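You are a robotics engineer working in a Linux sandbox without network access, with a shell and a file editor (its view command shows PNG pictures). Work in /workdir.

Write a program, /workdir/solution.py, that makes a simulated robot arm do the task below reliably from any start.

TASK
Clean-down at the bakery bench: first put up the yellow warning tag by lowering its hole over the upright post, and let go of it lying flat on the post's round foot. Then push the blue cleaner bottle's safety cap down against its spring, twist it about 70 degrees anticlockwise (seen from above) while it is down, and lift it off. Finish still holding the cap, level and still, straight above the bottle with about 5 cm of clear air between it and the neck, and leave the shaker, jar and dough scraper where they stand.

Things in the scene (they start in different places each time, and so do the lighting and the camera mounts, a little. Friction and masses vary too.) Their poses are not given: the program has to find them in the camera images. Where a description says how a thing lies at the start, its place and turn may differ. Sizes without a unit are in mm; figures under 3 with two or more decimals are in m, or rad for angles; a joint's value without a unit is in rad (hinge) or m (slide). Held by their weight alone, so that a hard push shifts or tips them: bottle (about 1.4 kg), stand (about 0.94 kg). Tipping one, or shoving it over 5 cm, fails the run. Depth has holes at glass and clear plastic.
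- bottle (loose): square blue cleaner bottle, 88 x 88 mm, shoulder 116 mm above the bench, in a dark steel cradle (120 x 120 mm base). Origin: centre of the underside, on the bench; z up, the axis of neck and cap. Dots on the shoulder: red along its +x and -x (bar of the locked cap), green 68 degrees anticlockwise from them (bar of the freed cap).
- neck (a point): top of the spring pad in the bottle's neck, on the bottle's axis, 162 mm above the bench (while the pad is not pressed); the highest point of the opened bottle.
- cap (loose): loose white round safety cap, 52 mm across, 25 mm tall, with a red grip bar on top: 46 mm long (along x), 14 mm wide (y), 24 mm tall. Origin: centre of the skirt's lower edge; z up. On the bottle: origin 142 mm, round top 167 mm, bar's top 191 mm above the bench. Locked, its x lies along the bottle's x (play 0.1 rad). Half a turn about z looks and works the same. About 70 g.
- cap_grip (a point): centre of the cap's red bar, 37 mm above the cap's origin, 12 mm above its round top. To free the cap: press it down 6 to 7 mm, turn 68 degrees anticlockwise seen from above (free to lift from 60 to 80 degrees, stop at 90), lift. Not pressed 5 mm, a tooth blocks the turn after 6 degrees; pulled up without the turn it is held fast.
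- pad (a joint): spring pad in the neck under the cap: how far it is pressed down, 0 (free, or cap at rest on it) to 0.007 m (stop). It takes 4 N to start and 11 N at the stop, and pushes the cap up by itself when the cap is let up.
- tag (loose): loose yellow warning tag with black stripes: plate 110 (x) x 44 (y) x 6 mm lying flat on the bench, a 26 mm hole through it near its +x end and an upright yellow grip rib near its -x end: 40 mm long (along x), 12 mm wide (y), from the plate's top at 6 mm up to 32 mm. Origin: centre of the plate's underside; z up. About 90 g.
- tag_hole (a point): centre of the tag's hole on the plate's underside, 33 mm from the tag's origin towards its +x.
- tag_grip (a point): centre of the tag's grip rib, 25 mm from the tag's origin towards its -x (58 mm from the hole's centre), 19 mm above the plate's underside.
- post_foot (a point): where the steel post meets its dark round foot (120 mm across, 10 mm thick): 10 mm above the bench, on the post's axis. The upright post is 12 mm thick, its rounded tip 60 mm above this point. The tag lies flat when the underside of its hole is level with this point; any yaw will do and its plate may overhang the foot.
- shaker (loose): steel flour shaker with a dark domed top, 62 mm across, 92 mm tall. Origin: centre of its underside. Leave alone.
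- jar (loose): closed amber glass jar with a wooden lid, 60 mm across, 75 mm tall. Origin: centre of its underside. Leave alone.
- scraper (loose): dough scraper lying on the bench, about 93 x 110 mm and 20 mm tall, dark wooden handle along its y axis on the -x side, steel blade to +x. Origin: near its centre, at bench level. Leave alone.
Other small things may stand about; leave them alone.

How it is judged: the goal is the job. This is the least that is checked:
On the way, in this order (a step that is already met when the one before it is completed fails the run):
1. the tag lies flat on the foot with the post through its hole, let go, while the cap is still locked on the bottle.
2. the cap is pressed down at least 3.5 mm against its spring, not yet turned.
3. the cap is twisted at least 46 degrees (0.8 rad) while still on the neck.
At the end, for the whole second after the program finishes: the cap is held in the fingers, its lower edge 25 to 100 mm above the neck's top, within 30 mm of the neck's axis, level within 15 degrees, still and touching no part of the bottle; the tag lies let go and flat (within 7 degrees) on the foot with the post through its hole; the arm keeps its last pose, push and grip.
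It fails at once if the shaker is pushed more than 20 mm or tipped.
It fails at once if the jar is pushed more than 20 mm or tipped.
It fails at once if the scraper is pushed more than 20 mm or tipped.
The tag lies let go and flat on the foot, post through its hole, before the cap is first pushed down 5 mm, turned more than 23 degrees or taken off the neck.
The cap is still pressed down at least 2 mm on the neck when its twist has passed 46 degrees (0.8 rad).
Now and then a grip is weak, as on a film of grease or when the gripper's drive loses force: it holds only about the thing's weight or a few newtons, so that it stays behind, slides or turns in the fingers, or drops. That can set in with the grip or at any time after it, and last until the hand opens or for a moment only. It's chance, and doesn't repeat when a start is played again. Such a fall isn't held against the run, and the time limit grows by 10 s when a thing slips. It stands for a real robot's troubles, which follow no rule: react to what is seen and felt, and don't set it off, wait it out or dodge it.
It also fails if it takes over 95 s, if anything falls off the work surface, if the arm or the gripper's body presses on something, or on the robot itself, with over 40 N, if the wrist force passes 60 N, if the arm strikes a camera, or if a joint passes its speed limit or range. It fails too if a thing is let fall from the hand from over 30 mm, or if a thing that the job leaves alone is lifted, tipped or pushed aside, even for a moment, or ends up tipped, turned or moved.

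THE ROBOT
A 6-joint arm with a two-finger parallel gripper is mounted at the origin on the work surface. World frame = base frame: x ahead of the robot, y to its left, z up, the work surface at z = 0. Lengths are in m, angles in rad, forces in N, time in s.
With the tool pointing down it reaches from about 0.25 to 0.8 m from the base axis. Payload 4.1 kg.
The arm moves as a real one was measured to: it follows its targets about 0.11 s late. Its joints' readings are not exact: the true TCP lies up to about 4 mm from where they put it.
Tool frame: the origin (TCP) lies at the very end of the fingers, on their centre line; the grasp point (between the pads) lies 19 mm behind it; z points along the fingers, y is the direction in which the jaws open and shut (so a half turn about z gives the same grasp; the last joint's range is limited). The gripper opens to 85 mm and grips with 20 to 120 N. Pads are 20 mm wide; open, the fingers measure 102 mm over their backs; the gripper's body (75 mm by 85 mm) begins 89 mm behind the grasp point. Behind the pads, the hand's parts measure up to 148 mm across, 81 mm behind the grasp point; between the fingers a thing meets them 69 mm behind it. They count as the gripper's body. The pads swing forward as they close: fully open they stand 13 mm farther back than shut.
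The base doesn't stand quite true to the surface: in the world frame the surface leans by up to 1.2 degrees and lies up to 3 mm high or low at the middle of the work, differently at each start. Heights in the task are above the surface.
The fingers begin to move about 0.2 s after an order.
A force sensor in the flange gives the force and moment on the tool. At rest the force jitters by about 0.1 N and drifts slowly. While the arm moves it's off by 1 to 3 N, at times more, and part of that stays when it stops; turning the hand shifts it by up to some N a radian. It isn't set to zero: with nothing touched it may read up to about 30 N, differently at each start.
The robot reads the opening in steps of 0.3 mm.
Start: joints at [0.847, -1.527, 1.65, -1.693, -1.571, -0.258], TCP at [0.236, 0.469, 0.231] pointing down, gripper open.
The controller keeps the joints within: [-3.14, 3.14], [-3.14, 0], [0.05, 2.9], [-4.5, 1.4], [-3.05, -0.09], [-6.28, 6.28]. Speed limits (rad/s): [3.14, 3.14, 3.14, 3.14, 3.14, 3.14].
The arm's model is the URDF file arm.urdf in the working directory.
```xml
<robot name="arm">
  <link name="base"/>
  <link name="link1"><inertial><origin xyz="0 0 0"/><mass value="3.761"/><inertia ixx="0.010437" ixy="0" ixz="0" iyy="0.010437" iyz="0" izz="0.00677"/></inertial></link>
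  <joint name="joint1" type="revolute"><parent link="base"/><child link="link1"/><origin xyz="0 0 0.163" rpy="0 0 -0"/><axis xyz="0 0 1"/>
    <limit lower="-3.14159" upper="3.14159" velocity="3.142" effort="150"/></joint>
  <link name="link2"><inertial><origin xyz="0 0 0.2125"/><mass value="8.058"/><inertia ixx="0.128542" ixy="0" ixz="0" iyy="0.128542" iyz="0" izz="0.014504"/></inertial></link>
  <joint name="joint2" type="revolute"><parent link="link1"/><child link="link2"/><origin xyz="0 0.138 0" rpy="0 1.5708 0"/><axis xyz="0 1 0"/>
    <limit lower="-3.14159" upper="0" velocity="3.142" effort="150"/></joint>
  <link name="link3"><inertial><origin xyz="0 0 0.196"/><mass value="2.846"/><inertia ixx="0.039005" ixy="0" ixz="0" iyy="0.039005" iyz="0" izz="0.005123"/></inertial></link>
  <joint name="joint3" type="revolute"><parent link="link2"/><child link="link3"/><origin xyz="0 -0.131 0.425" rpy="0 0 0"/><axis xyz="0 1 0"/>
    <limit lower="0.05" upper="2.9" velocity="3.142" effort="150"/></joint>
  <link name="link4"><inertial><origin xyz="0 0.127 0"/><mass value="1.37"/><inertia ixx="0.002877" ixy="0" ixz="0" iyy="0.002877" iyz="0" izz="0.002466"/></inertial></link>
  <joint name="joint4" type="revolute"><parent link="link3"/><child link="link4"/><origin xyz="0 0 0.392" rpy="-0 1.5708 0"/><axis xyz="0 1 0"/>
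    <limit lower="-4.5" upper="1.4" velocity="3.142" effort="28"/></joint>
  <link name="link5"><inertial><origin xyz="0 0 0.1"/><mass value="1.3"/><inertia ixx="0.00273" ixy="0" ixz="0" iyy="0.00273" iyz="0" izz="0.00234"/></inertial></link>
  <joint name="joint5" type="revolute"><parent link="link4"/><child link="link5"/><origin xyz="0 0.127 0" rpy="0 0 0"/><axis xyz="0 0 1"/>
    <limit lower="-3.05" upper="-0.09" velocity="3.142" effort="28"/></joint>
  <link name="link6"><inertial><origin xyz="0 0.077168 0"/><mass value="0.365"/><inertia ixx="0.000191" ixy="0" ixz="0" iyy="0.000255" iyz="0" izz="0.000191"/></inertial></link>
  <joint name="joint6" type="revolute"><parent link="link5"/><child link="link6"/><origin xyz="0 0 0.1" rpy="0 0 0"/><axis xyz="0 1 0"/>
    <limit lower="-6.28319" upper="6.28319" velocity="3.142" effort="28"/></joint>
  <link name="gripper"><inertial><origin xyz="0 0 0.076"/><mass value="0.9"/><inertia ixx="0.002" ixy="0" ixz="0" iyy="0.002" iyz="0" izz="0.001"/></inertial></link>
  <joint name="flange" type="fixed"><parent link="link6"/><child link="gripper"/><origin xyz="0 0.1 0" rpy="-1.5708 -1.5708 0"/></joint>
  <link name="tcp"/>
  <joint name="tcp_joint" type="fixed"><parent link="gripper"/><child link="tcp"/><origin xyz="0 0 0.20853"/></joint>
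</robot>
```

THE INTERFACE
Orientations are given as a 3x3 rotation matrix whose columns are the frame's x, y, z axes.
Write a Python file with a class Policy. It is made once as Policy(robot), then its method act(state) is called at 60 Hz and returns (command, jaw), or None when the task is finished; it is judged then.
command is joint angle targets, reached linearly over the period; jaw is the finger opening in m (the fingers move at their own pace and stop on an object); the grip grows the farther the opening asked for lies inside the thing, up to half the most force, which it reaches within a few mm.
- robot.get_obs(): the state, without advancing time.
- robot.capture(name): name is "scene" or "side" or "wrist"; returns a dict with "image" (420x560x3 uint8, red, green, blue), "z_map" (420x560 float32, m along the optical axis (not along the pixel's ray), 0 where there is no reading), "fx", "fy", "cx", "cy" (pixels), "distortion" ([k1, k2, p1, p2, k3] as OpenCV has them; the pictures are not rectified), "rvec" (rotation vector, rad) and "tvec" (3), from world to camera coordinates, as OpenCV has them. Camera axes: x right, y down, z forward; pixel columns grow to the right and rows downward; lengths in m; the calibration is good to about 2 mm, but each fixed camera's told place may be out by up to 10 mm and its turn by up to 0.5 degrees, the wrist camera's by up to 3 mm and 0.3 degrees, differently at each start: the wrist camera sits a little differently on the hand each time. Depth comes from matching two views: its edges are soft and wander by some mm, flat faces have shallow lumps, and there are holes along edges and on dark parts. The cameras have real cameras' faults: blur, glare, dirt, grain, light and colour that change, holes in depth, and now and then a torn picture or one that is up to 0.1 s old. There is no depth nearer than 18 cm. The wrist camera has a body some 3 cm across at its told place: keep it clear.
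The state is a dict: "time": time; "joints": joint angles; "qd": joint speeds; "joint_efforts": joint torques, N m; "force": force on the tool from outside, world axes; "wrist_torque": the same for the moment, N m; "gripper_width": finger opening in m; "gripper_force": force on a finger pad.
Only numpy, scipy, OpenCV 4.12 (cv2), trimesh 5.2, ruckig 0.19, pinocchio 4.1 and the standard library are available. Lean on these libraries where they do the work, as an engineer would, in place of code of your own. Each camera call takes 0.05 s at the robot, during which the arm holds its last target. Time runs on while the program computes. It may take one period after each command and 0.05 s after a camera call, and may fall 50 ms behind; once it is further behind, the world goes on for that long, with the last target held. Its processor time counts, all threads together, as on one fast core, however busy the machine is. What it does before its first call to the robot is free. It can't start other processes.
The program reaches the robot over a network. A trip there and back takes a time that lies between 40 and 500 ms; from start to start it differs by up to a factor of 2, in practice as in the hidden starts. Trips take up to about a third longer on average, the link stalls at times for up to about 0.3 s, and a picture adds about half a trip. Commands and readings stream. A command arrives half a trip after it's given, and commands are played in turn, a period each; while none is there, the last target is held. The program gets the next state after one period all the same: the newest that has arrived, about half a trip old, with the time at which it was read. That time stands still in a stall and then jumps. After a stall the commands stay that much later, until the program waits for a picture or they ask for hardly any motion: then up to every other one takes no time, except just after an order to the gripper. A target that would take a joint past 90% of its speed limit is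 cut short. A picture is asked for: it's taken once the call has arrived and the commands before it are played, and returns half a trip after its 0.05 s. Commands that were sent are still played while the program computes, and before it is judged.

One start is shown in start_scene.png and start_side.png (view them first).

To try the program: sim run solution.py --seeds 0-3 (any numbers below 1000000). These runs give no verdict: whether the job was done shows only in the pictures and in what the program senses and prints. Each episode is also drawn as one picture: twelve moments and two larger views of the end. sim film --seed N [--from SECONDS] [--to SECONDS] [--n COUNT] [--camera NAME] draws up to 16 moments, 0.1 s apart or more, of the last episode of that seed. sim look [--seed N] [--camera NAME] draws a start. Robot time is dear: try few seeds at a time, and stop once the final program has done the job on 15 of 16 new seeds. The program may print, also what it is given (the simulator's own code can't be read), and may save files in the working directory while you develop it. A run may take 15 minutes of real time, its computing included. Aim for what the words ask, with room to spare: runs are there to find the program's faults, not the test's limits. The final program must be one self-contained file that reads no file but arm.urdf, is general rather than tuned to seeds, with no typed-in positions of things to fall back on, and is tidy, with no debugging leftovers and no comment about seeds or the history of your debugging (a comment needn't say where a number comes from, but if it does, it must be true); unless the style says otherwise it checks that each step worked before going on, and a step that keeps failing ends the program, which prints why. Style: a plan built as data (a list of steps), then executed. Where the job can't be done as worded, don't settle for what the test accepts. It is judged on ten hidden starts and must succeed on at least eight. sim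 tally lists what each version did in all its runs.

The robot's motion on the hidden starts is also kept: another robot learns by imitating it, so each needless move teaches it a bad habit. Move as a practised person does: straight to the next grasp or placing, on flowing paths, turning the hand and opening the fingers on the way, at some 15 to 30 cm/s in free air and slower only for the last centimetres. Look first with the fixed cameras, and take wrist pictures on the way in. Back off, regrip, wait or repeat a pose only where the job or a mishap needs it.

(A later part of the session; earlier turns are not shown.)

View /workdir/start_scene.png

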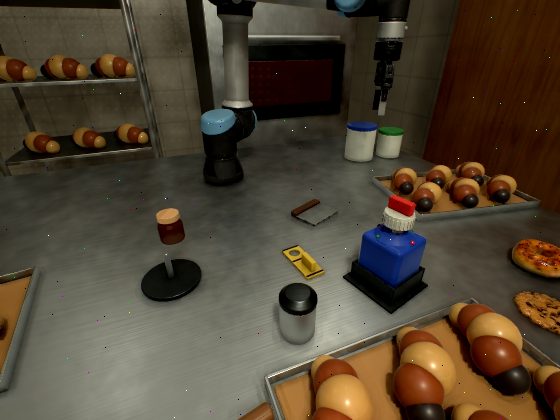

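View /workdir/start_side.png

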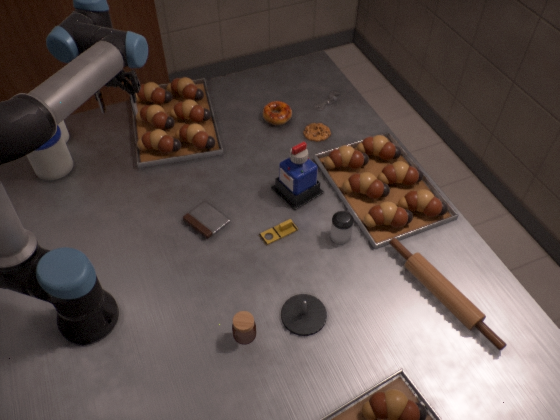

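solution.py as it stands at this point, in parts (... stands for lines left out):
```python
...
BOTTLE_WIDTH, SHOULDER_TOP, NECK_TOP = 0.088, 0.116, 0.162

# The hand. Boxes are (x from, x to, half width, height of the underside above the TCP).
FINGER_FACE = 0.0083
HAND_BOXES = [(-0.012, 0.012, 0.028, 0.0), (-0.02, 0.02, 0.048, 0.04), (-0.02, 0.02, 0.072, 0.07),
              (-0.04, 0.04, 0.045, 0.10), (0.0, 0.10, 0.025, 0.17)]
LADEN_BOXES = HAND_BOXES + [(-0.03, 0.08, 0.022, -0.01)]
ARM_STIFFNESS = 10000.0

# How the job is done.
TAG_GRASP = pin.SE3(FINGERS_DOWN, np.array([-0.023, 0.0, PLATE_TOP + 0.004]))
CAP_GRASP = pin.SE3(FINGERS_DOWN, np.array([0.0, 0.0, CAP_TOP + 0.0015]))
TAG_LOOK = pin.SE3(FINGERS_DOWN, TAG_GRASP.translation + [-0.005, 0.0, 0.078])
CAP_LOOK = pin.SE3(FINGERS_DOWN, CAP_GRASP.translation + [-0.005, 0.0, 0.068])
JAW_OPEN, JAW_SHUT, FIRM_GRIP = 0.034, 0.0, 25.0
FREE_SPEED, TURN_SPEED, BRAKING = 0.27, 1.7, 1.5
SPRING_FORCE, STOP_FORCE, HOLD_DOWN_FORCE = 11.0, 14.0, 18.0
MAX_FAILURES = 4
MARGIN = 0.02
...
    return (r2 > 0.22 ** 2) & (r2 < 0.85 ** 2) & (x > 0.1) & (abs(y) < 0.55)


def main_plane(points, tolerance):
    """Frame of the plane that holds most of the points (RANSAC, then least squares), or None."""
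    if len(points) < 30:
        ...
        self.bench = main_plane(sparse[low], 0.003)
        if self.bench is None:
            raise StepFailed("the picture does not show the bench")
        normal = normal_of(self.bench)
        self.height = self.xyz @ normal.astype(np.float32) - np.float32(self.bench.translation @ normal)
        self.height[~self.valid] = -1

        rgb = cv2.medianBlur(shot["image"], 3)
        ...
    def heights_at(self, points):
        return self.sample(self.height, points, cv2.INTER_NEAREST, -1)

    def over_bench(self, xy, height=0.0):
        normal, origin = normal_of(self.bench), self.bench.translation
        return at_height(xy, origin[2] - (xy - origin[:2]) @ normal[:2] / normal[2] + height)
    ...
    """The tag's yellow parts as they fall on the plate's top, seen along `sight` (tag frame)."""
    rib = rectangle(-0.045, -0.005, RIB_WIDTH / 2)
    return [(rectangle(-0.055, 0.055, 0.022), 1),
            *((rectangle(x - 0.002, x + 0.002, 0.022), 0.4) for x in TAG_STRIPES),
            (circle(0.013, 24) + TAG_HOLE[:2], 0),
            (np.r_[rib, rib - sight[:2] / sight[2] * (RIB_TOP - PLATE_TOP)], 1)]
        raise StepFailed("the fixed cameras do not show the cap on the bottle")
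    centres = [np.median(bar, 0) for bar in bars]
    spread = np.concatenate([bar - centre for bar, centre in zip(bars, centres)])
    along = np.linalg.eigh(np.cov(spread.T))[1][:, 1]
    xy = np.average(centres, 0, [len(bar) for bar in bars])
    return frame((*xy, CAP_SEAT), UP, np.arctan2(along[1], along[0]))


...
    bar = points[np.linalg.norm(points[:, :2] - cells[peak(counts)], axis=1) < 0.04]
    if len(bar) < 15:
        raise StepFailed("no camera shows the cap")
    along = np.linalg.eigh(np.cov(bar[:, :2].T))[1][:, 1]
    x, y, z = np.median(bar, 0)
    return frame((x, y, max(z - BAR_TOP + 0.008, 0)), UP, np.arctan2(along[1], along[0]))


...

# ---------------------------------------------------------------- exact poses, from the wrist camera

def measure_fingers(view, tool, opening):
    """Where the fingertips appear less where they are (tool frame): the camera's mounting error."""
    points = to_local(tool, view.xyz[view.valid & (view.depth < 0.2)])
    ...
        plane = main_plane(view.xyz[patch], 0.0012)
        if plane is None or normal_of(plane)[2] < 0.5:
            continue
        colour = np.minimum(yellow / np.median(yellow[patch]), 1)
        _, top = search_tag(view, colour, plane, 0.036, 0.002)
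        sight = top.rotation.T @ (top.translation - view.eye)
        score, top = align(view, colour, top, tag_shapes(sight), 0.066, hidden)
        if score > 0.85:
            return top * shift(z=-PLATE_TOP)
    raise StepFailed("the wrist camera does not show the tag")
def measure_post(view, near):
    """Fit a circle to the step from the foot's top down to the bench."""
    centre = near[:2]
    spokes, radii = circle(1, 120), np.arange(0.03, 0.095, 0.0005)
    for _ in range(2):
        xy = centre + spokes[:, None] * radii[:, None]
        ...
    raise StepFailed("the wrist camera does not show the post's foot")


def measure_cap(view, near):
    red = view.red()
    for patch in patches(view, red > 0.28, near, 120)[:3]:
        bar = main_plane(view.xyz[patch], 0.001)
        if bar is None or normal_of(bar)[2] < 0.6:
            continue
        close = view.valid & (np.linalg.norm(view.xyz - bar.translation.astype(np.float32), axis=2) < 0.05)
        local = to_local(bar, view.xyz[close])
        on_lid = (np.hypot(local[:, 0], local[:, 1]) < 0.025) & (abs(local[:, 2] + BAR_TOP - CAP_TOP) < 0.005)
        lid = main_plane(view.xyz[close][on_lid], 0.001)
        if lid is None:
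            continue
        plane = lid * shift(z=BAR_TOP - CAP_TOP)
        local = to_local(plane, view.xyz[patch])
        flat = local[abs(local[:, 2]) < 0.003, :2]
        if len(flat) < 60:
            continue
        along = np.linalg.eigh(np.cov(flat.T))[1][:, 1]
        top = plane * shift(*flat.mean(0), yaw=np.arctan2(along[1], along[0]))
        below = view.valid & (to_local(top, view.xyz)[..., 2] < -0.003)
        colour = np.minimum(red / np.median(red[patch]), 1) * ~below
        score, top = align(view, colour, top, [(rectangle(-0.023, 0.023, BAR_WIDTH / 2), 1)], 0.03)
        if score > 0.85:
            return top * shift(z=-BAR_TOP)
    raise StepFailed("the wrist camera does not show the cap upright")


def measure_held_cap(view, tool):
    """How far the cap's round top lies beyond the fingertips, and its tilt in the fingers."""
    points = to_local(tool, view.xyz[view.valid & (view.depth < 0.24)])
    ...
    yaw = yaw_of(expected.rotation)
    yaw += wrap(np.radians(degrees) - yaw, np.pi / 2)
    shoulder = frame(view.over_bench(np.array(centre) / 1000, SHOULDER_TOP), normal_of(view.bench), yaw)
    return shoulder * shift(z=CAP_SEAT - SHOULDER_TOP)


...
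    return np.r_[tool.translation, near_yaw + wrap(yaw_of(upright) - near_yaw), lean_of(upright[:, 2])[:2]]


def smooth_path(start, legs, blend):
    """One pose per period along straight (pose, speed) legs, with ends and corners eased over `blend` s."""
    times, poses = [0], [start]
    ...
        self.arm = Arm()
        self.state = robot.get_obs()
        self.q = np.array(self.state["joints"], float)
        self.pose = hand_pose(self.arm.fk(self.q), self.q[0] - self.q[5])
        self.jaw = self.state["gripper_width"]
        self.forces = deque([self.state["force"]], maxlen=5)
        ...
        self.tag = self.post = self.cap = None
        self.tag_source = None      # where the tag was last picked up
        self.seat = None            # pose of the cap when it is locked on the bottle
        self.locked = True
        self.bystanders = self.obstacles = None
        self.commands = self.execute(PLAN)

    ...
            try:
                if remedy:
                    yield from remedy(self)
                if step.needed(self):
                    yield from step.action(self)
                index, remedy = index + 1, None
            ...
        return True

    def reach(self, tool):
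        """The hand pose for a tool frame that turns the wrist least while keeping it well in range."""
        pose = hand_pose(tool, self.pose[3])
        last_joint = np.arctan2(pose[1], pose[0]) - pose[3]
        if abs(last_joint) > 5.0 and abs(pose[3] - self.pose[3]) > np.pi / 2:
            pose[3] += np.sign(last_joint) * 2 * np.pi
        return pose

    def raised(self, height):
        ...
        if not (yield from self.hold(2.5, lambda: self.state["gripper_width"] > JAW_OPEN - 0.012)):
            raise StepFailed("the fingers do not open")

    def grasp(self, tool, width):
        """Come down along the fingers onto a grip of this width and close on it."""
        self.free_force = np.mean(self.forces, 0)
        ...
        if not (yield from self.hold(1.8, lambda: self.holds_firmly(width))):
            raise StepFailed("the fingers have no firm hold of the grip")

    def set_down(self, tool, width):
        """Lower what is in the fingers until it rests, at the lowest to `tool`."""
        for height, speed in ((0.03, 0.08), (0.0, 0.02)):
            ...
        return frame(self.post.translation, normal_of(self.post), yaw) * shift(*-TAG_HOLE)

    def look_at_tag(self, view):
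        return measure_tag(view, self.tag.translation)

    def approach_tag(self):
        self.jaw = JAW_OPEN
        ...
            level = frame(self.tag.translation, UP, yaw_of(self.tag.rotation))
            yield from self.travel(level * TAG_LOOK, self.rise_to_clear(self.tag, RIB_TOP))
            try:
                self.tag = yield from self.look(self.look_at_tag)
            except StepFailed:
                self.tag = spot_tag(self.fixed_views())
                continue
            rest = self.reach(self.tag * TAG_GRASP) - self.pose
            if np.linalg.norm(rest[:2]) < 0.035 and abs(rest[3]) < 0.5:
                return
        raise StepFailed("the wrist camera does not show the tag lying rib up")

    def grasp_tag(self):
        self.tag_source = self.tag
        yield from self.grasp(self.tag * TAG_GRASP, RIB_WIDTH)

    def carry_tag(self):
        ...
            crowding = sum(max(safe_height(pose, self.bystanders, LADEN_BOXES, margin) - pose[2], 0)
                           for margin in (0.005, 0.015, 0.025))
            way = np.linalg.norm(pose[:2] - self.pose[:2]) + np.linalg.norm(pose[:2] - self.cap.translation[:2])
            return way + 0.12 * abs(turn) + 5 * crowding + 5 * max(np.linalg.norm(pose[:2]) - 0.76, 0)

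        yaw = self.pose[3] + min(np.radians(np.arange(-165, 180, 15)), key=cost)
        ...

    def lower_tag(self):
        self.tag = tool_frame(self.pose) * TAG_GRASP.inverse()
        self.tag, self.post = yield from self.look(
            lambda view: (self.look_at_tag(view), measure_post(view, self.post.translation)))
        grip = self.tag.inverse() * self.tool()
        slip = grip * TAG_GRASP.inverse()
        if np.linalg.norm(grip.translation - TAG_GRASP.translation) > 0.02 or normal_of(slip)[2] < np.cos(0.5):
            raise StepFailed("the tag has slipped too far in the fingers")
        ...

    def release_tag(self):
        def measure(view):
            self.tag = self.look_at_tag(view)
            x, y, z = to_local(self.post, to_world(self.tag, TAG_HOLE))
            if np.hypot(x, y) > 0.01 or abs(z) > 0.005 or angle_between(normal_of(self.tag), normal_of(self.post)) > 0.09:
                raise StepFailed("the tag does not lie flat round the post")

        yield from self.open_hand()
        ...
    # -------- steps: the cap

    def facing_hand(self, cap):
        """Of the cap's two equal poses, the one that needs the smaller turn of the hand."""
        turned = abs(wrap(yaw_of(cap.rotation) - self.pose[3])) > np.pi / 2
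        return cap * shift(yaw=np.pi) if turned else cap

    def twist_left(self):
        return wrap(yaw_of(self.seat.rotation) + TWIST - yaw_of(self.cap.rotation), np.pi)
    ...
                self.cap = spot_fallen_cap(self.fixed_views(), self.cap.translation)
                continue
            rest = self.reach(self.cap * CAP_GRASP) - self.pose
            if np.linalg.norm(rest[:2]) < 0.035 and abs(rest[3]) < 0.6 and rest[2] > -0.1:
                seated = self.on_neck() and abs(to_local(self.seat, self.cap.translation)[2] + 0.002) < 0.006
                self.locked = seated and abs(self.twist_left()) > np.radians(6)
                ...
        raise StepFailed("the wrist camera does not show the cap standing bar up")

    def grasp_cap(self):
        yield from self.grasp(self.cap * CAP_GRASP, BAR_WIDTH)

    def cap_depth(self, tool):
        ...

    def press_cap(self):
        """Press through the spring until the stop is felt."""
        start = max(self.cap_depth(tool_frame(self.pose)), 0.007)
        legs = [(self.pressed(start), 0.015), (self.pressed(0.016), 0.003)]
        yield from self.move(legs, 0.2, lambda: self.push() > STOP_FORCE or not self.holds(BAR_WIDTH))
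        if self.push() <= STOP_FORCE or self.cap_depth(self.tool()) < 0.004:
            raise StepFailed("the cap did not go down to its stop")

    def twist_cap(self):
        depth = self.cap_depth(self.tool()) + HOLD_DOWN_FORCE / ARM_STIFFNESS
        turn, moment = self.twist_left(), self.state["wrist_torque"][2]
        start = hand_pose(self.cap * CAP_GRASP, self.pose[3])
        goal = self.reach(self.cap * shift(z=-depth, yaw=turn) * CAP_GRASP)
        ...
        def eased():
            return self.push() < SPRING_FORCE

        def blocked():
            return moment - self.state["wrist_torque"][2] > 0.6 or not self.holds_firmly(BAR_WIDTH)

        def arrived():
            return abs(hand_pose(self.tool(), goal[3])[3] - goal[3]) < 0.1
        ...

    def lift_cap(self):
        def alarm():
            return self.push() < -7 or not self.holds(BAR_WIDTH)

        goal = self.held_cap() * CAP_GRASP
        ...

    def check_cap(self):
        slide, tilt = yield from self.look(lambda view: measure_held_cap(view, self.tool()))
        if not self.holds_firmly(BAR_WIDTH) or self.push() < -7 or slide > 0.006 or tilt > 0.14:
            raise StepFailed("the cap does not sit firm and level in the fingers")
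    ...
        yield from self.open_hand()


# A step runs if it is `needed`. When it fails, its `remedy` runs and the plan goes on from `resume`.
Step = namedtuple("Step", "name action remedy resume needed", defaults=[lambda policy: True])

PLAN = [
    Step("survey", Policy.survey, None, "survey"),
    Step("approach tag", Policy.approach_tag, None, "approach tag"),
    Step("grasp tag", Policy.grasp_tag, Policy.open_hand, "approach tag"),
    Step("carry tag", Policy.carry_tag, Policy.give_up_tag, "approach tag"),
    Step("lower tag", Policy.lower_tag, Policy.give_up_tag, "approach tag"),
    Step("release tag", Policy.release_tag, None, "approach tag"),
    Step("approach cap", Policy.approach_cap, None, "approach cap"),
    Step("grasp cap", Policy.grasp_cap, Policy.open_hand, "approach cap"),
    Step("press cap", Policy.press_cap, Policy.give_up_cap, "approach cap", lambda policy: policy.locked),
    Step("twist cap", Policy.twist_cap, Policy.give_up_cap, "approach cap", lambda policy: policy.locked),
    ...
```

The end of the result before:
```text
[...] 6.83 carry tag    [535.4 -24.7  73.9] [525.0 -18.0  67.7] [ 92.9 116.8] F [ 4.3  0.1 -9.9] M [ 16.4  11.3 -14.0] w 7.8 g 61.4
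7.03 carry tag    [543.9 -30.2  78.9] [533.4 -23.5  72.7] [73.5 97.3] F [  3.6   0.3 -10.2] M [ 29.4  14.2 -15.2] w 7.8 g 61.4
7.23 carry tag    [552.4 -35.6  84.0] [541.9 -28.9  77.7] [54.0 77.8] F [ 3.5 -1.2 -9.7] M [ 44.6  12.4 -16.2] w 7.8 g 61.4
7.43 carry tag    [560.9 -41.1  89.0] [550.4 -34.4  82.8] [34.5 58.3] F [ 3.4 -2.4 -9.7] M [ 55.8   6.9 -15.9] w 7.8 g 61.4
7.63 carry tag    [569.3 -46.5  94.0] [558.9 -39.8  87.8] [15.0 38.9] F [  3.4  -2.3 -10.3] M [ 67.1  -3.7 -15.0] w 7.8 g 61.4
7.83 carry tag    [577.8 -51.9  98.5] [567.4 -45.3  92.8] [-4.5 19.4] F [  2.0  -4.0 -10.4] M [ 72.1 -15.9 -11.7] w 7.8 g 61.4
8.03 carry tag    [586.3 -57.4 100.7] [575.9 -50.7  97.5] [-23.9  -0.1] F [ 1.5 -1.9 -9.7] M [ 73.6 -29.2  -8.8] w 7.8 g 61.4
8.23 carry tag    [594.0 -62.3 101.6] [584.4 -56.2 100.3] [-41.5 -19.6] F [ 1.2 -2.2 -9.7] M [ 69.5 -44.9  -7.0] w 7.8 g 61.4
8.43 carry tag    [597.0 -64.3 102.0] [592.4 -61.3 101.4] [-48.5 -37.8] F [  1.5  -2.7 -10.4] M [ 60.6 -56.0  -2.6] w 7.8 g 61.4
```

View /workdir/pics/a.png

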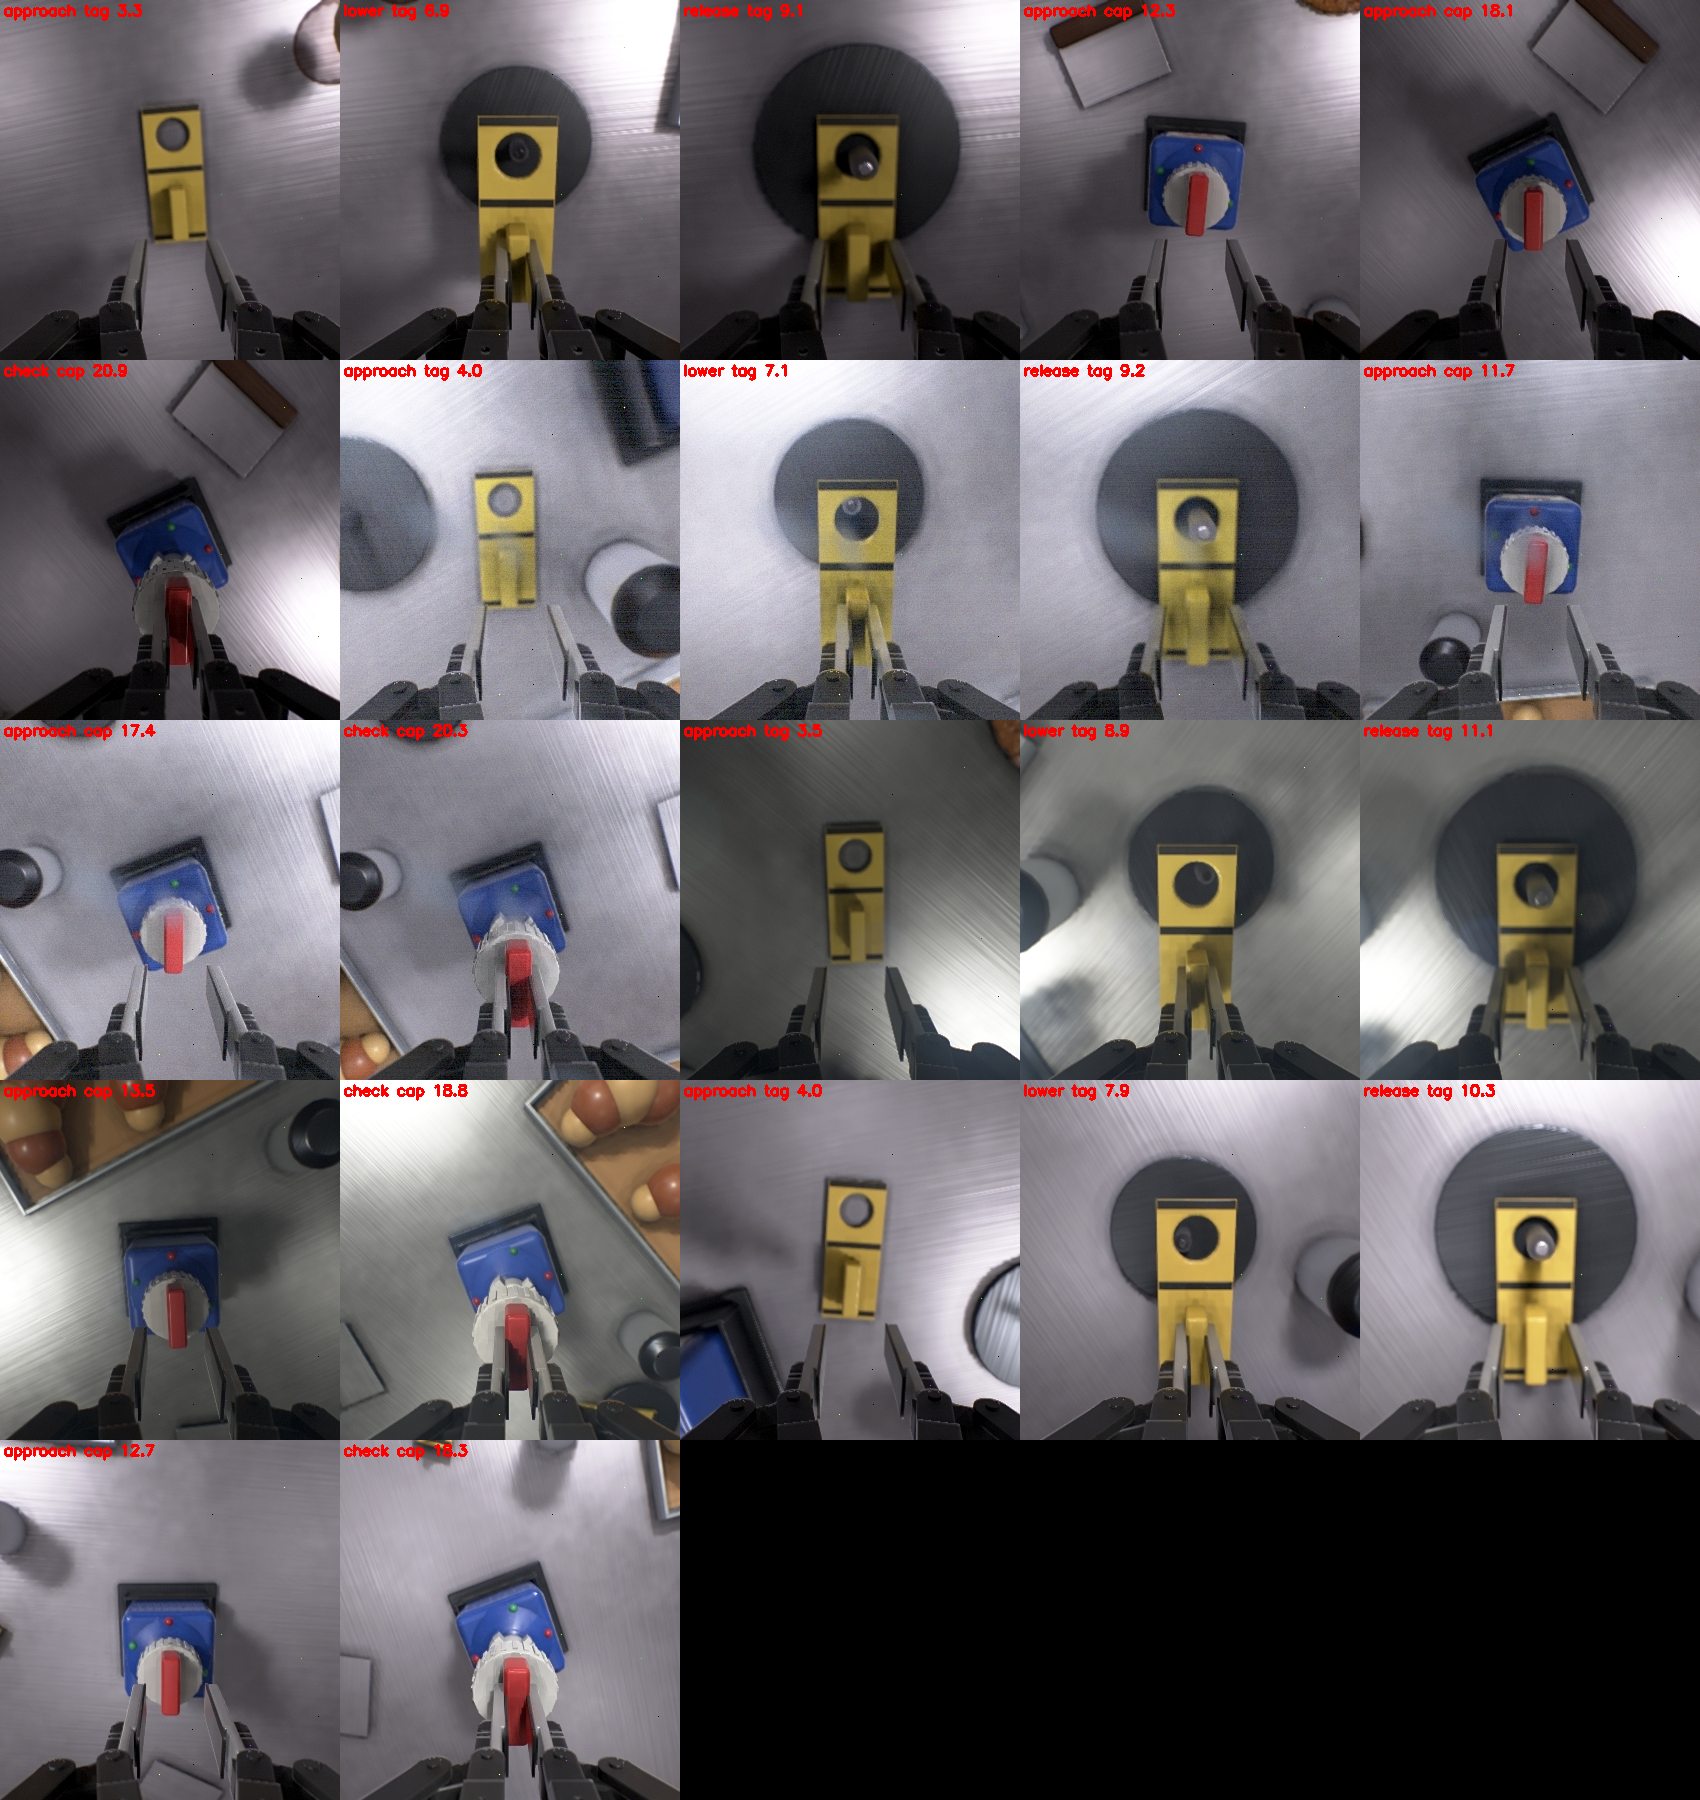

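```bash
cd /workdir; python3 - <<'E'
s=open('solution.py').read()
def rep(a,b):
    global s
    assert s.count(a)==1,(s.count(a),a)
    s=s.replace(a,b)
rep('FINGER_FACE = 0.0083','FINGER_FACE = 0.0087')
rep('[-0.005, 0.0, 0.068]','[-0.014, 0.0, 0.068]')
rep('[-0.005, 0.0, 0.078]','[-0.008, 0.0, 0.078]')
rep('SPRING_FORCE, STOP_FORCE, HOLD_DOWN_FORCE = 11.0, 14.0, 18.0','SPRING_FORCE, STOP_FORCE, HOLD_DOWN_FORCE, STUCK_FORCE = 11.0, 14.0, 18.0, 8.5')
rep('ARM_STIFFNESS = 10000.0','ARM_STIFFNESS = 10000.0\nLAST_JOINT_RANGE = 6.0')
s=s.replace('self.push() < -7','self.push() < -STUCK_FORCE')
# perception: depth + colour
rep('''    def over_bench(self''','''    def above(self, plane):
        """Each pixel's distance above the plane of a frame."""
        return self.xyz @ normal_of(plane).astype(np.float32) - np.float32(plane.translation @ normal_of(plane))

    def over_bench(self''')
rep('''        normal = normal_of(self.bench)
        self.height = self.xyz @ normal.astype(np.float32) - np.float32(self.bench.translation @ normal)
''','''        self.height = self.above(self.bench)
''')
rep('''        colour = np.minimum(yellow / np.median(yellow[patch]), 1)
''','''        colour = face_map(view, yellow, patch, plane)
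''')
rep('''def measure_fingers''','''def face_map(view, colour, patch, plane):
    """1 on a coloured face and 0 round it: half from colour and half from depth, where there is depth."""
    colour = np.minimum(colour / np.median(colour[patch]), 1)
    above = view.above(plane)
    return np.where(view.valid & (above < 0.003), (above > -0.003) * (1 + colour) / 2, colour).astype(np.float32)


def measure_fingers''')
rep("x + 0.002, 0.022), 0.4)","x + 0.002, 0.022), 0.6)")
i=s.index('def measure_cap');j=s.index('def measure_held_cap')
s=s[:i]+'''def measure_cap(view, near):
    red = view.red()
    for patch in patches(view, red > 0.22, near, 120)[:3]:
        bar = main_plane(view.xyz[patch], 0.001)
        if bar is None or normal_of(bar)[2] < 0.6:
            continue
        close = view.xyz[view.valid & (view.above(bar) > -0.03)]
        x, y, z = to_local(bar, close).T
        lid = main_plane(close[(np.hypot(x, y) < 0.025) & (abs(z + BAR_TOP - CAP_TOP) < 0.005)], 0.001)
        if lid is None:
            continue
        plane = lid * shift(z=BAR_TOP - CAP_TOP)
        local = to_local(plane, close[np.hypot(x, y) < 0.04])
        flat = local[abs(local[:, 2]) < 0.003, :2]
        if len(flat) < 60:
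            continue
        top = plane * shift(*flat.mean(0), yaw=long_axis(flat))
        outline = [(rectangle(-0.023, 0.023, BAR_WIDTH / 2), 1)]
        score, top = align(view, face_map(view, red, patch, top), top, outline, 0.03)
        if score > 0.8:
            return top * shift(z=-BAR_TOP)
    raise StepFailed("the wrist camera does not show the cap upright")


'''+s[j:]
rep('if score > 0.85:','if score > 0.8:')
rep('def main_plane','''def long_axis(xy):
    x, y = np.linalg.eigh(np.cov(xy.T))[1][:, 1]
    return np.arctan2(y, x)


def main_plane''')
rep('''    along = np.linalg.eigh(np.cov(spread.T))[1][:, 1]
''','')
rep('frame((*xy, CAP_SEAT), UP, np.arctan2(along[1], along[0]))','frame((*xy, CAP_SEAT), UP, long_axis(spread))')
rep('''    along = np.linalg.eigh(np.cov(bar[:, :2].T))[1][:, 1]
''','')
rep('0)), UP, np.arctan2(along[1], along[0]))','0)), UP, long_axis(bar[:, :2]))')
rep('np.arange(0.03, 0.095, 0.0005)','np.arange(0.02, 0.105, 0.0005)')
rep('''    return shoulder * shift(z=CAP_SEAT - SHOULDER_TOP)''','''    # The red dots tell the bottle's x from its y.
    x, y, _ = abs(to_local(shoulder, view.xyz[(view.red() > 0.3) & (abs(view.height - SHOULDER_TOP) < 0.014)])).T
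    dots_on_x, dots_on_y = (np.sum((abs(a - 0.037) < 0.01) & (b < 0.01)) for a, b in ((x, y), (y, x)))
    return shoulder * shift(z=CAP_SEAT - SHOULDER_TOP, yaw=np.pi / 2 if dots_on_y > dots_on_x + 4 else 0.0)''')
# wrist range
rep('''        last_joint = np.arctan2(pose[1], pose[0]) - pose[3]
        if abs(last_joint) > 5.0 and abs(pose[3] - self.pose[3]) > np.pi / 2:
            pose[3] += np.sign(last_joint) * 2 * np.pi
''','''        if abs(last_joint(pose)) > LAST_JOINT_RANGE and abs(pose[3] - self.pose[3]) > 0.2:
            pose[3] += np.sign(last_joint(pose)) * 2 * np.pi
''')
rep("while keeping it well in range","while keeping it in range")
rep('def smooth_path','''def last_joint(pose):
    """About where the last joint stands in a hand pose."""
    return np.arctan2(pose[1], pose[0]) - np.arcsin(WRIST_OFFSET / np.hypot(pose[0], pose[1])) - pose[3]


def smooth_path''')
rep('LAST_JOINT_RANGE = 6.0','WRIST_OFFSET, LAST_JOINT_RANGE = 0.134, 6.0')
rep('0.12 * abs(turn) +','0.12 * abs(pose[3] - self.pose[3]) +')
rep('''            return way + 0.12 * abs(pose[3] - self.pose[3]) + 5 * crowding + 5 * max(np.linalg.norm(pose[:2]) - 0.76, 0)''','''            stretch = max(np.linalg.norm(pose[:2]) - 0.76, 0)
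            return way + 0.12 * abs(pose[3] - self.pose[3]) + 5 * (crowding + stretch)''')
rep('''        """Of the cap's two equal poses, the one that needs the smaller turn of the hand."""
        turned = abs(wrap(yaw_of(cap.rotation) - self.pose[3])) > np.pi / 2
        return cap * shift(yaw=np.pi) if turned else cap
''','''        """Of the cap's two equal poses, the one the hand turns less for, if that leaves room to twist."""
        def cost(option):
            pose = self.reach(option * CAP_GRASP)
            no_room = self.locked and last_joint(pose) - TWIST - 0.1 < -LAST_JOINT_RANGE
            return no_room, abs(pose[3] - self.pose[3])

        return min((cap, cap * shift(yaw=np.pi)), key=cost)
''')
# grasp
i=s.index('    def grasp(self');j=s.index('    def set_down')
s=s[:i]+'''    def grasp(self, tool, width, again):
        """Come down along the fingers onto a grip of this width and close on it."""
        if self.jaw == JAW_SHUT:
            yield from self.open_hand()
        else:
            self.free_force = np.mean(self.forces, 0)
            legs = [(self.reach(tool * shift(z=-back)), speed)
                    for back, speed in ((0.035, 0.15), (0.008, 0.12), (0, 0.04))]
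            if not (yield from self.move(legs, 0.35, lambda: self.push() > 10)):
                yield from self.move([(self.raised(0.02), 0.15)], 0.15)
                raise StepFailed("the fingers met something on the way down")
        self.jaw = JAW_SHUT
        yield from self.hold(2.0, lambda: self.state["gripper_width"] < width + 0.002)
        if not (yield from self.hold(0.4, lambda: self.holds_firmly(width))):
            if self.holds(width):
                raise StepFailed("the grip is weak", resume=again)
            raise StepFailed("the fingers did not close on the grip")

'''+s[j:]
rep('self.tag * TAG_GRASP, RIB_WIDTH)','self.tag * TAG_GRASP, RIB_WIDTH, again="grasp tag")')
rep('self.cap * CAP_GRASP, BAR_WIDTH)','self.cap * CAP_GRASP, BAR_WIDTH, again="grasp cap")')
# hung flag
rep('''        self.locked = True
''','''        self.hung, self.locked = False, True
''')
rep('''        return measure_tag(view, self.tag.translation)
''','''        self.tag = measure_tag(view, self.tag.translation)
        hole = to_world(self.tag, TAG_HOLE)
        if self.jaw == JAW_SHUT or np.linalg.norm(hole - self.post.translation) < 0.04:
            self.post = measure_post(view, self.post.translation)
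        x, y, z = to_local(self.post, hole)
        flat = angle_between(normal_of(self.tag), normal_of(self.post)) < 0.09
        self.hung = flat and np.hypot(x, y) < 0.01 and abs(z) < 0.004
''')
rep('self.tag = yield from self.look(self.look_at_tag)','yield from self.look(self.look_at_tag)')
rep('if np.linalg.norm(rest[:2]) < 0.035 and abs(rest[3]) < 0.5:','if self.hung or (np.linalg.norm(rest[:2]) < 0.04 and abs(rest[3]) < 0.5):')
rep('np.linalg.norm(rest[:2]) < 0.035 and abs(rest[3]) < 0.6','np.linalg.norm(rest[:2]) < 0.05 and abs(rest[3]) < 0.8')
rep('''        self.tag, self.post = yield from self.look(
            lambda view: (self.look_at_tag(view), measure_post(view, self.post.translation)))
''','''        yield from self.look(self.look_at_tag)
''')
rep('''            self.tag = self.look_at_tag(view)
            x, y, z = to_local(self.post, to_world(self.tag, TAG_HOLE))
            if np.hypot(x, y) > 0.01 or abs(z) > 0.005 or angle_between(normal_of(self.tag), normal_of(self.post)) > 0.09:
''','''            self.look_at_tag(view)
            if not self.hung:
''')
# press/twist
rep('''        yield from self.move(legs, 0.2, lambda: self.push() > STOP_FORCE or not self.holds(BAR_WIDTH))
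        if self.push() <= STOP_FORCE or self.cap_depth(self.tool()) < 0.004:
''','''        yield from self.move(legs, 0.2, lambda: at_stop() or not self.holds(BAR_WIDTH))
        if not at_stop() or self.cap_depth(self.tool()) < 0.003:
''')
rep('''        start = max(self.cap_depth''','''        def at_stop():
            return self.push() > (STOP_FORCE if self.cap_depth(self.tool()) > 0.006 else STOP_FORCE + 5)

        start = max(self.cap_depth''')
rep('''turn, moment = self.twist_left(), self.state["wrist_torque"][2]''','turn = self.twist_left()')
rep('''        def blocked():
            return moment - self.state["wrist_torque"][2] > 0.6 or not self.holds_firmly(BAR_WIDTH)
''','''        def slipping():
            return not self.holds_firmly(BAR_WIDTH) or self.state["gripper_width"] > width + 0.0025
''')
s=s.replace('blocked()','slipping()')
rep('turn = self.twist_left()','turn, width = self.twist_left(), self.state["gripper_width"]')
i=s.index('# A step runs if')
s=s[:i]+'''# A step runs unless it is `moot`. When it fails, its `remedy` runs and the plan goes on from `resume`.
Step = namedtuple("Step", "name action remedy resume moot", defaults=[lambda policy: False])


def tag_hung(policy):
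    return policy.hung


def cap_free(policy):
    return not policy.locked


PLAN = [
    Step("survey", Policy.survey, None, "survey"),
    Step("approach tag", Policy.approach_tag, None, "approach tag"),
    Step("grasp tag", Policy.grasp_tag, Policy.open_hand, "approach tag", tag_hung),
    Step("carry tag", Policy.carry_tag, Policy.give_up_tag, "approach tag", tag_hung),
    Step("lower tag", Policy.lower_tag, Policy.give_up_tag, "approach tag", tag_hung),
    Step("release tag", Policy.release_tag, None, "approach tag", tag_hung),
    Step("approach cap", Policy.approach_cap, None, "approach cap"),
    Step("grasp cap", Policy.grasp_cap, Policy.open_hand, "approach cap"),
    Step("press cap", Policy.press_cap, Policy.give_up_cap, "approach cap", cap_free),
    Step("twist cap", Policy.twist_cap, Policy.give_up_cap, "approach cap", cap_free),
    Step("lift cap", Policy.lift_cap, Policy.give_up_cap, "approach cap"),
    Step("check cap", Policy.check_cap, Policy.give_up_cap, "approach cap"),
]
'''
rep('if step.needed(self):','if not step.moot(self):')
rep("self.pose = hand_pose(self.arm.fk(self.q), self.q[0] - self.q[5])","self.pose = hand_pose(self.arm.fk(self.q), self.q[0] - self.q[5])")
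open('solution.py','w').write(s)
E
cat > reg.py <<'E'
import sys,pickle,glob,time
from solution import *
import solution as S
np.set_printoptions(precision=1,suppress=True,linewidth=200)
A=Arm();sc=[]
oa=S.align
def al(*a,**k):
    r=oa(*a,**k);sc.append(round(r[0],2));return r
S.align=al
for f in sys.argv[1:]:
    shots,log=pickle.load(open(f,'rb'));sc.clear()
    V=[View(s[2]) for s in shots[:2]];tag,post,cap=spot_tag(V),spot_post(V),spot_cap(V);o=[]
    seen=set()
    for n,c,s,st in shots[2:]:
        if n!='wrist' or c in seen: continue
        seen.add(c);v=View(s);T=A.fk(st['joints'])
        try:
            if c=='approach tag': t=measure_tag(v,tag.translation);o+=['tag',(t.translation-tag.translation)[:2]*1e3,round(np.degrees(wrap(yaw_of(t.rotation)-yaw_of(tag.rotation))))]
            if c=='lower tag': t=measure_tag(v,T.translation);p=measure_post(v,post.translation);o+=['post',(p.translation-post.translation)[:2]*1e3]
            if c=='release tag': t=measure_tag(v,T.translation);p2=measure_post(v,post.translation);o+=['hole',to_local(p2,to_world(t,TAG_HOLE))*1e3]
            if c=='approach cap':
                k=measure_cap(v,cap.translation);b=measure_bottle(v,k);o+=['cap',(k.translation-cap.translation)[:2]*1e3,round(np.degrees(wrap(yaw_of(k.rotation)-yaw_of(cap.rotation),np.pi))),'cap-b',None if b is None else (T.rotation.T@(k.translation-b.translation)*1e3,round(np.degrees(wrap(yaw_of(k.rotation)-yaw_of(b.rotation),np.pi))))]
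                if b is not None: b2=measure_bottle(v,k*shift(yaw=1.2));o+=[round(np.degrees(wrap(yaw_of(b2.rotation)-yaw_of(b.rotation),np.pi)))]
        except StepFailed as e: o+=['FAIL',c,e]
    F=[l[1]['force'][2] for l in log if l[0]=='grasp cap'];L=[l[1]['force'][2] for l in log if l[0]=='lift cap'];W=[l[1]['force'][2] for l in log if l[0]=='twist cap']
    if F and L and W: o+=['Fz lift/twist',np.array([min(L),min(W)])-F[0]]
    print(f[-9:-4],*o,sc)
E
python3 reg.py old/* runs/*
python3 - <<'E'
import sys;sys.path.insert(0,'/workdir')
from solution import *
import pickle,glob
sh,log=pickle.load(open(sorted(glob.glob('runs/*'))[0],'rb'))
for c,st,p,j in log[::200]: print(st['joints'][5],last_joint(p))
E
```

```text
_7246 tag [-0.7  4.5] -3 post [-2.3  3. ] hole [ 0.6 -0.9  0.1] cap [-9.   6.2] 0 cap-b (array([ 0.3, -1.8, -0.4]), 3) 0 Fz lift/twist [-2.4 17.4] [0.99, 0.99, 0.98, 0.97]
_7245 tag [-5.4  3. ] 2 post [-8.8 -0.5] hole [-0.3 -0.8 -0.1] cap [-14.3  -1.4] 2 cap-b (array([ 1.5, -1.3, -0.3]), 0) 0 Fz lift/twist [-2.2 20.3] [0.99, 0.98, 0.98, 0.96]
_8890 tag [-6.5 -0.8] 2 post [-6.  -3.6] hole [-0.4 -0.2 -0.1] cap [-9.   1.9] 4 cap-b (array([-0.5, -0.4,  0.6]), 0) 0 Fz lift/twist [-1.9 13.7] [0.99, 0.98, 0.98, 0.97]
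_8896 tag [-7.7  2.7] -4 post [-8.9 -1.2] hole [-0.9 -0.7 -0. ] cap [-15.5   0.4] 0 cap-b None Fz lift/twist [-3.2 15.6] [0.99, 0.98, 0.98, 0.98]
_8891 tag [6.2 3.7] 3 post [2.  1.7] hole [ 0.3 -0.2  0.1] cap [-6.2  4.9] 11 cap-b (array([ 1.3, -1.3, -0.7]), 0) 0 Fz lift/twist [-2.1 13.6] [0.99, 0.98, 0.98, 0.97]
_8894 tag [-5.5  4.2] 5 post [-1.6  3.4] hole [ 0.1 -0.6 -0. ] cap [-12.8   5.1] -4 cap-b (array([ 1.6, -1. , -0.1]), 1) 0 Fz lift/twist [-1.9 -0.8] [0.99, 0.98, 0.98, 0.98]
_9993 tag [ 0.4 -5. ] 4 post [-0.1 -7.7] hole [ 0.4 -0.4 -0. ] cap [-10.7  -3.4] 1 cap-b (array([ 0.2, -1.7, -0.3]), -1) 0 Fz lift/twist [-3. 14.] [0.99, 0.98, 0.97, 0.98]
_9990 tag [-4.1 -2.5] 2 post [-7.3  1.5] hole [-0.3 -0.4 -0.1] cap [-11.1   2.1] -4 cap-b (array([ 0.9, -1.1,  0.3]), -3) 0 Fz lift/twist [-2.3 -1.3] [0.98, 0.98, 0.99, 0.98]
-0.258096 -0.2581033653200233
-4.116444 -4.120003897350636
-1.216296 -0.803938259347959
0.5078280000000001 0.509927088482486
0.45290400000000003 0.4552585889624342
-0.7610520000000001 -0.7589011661871747
```

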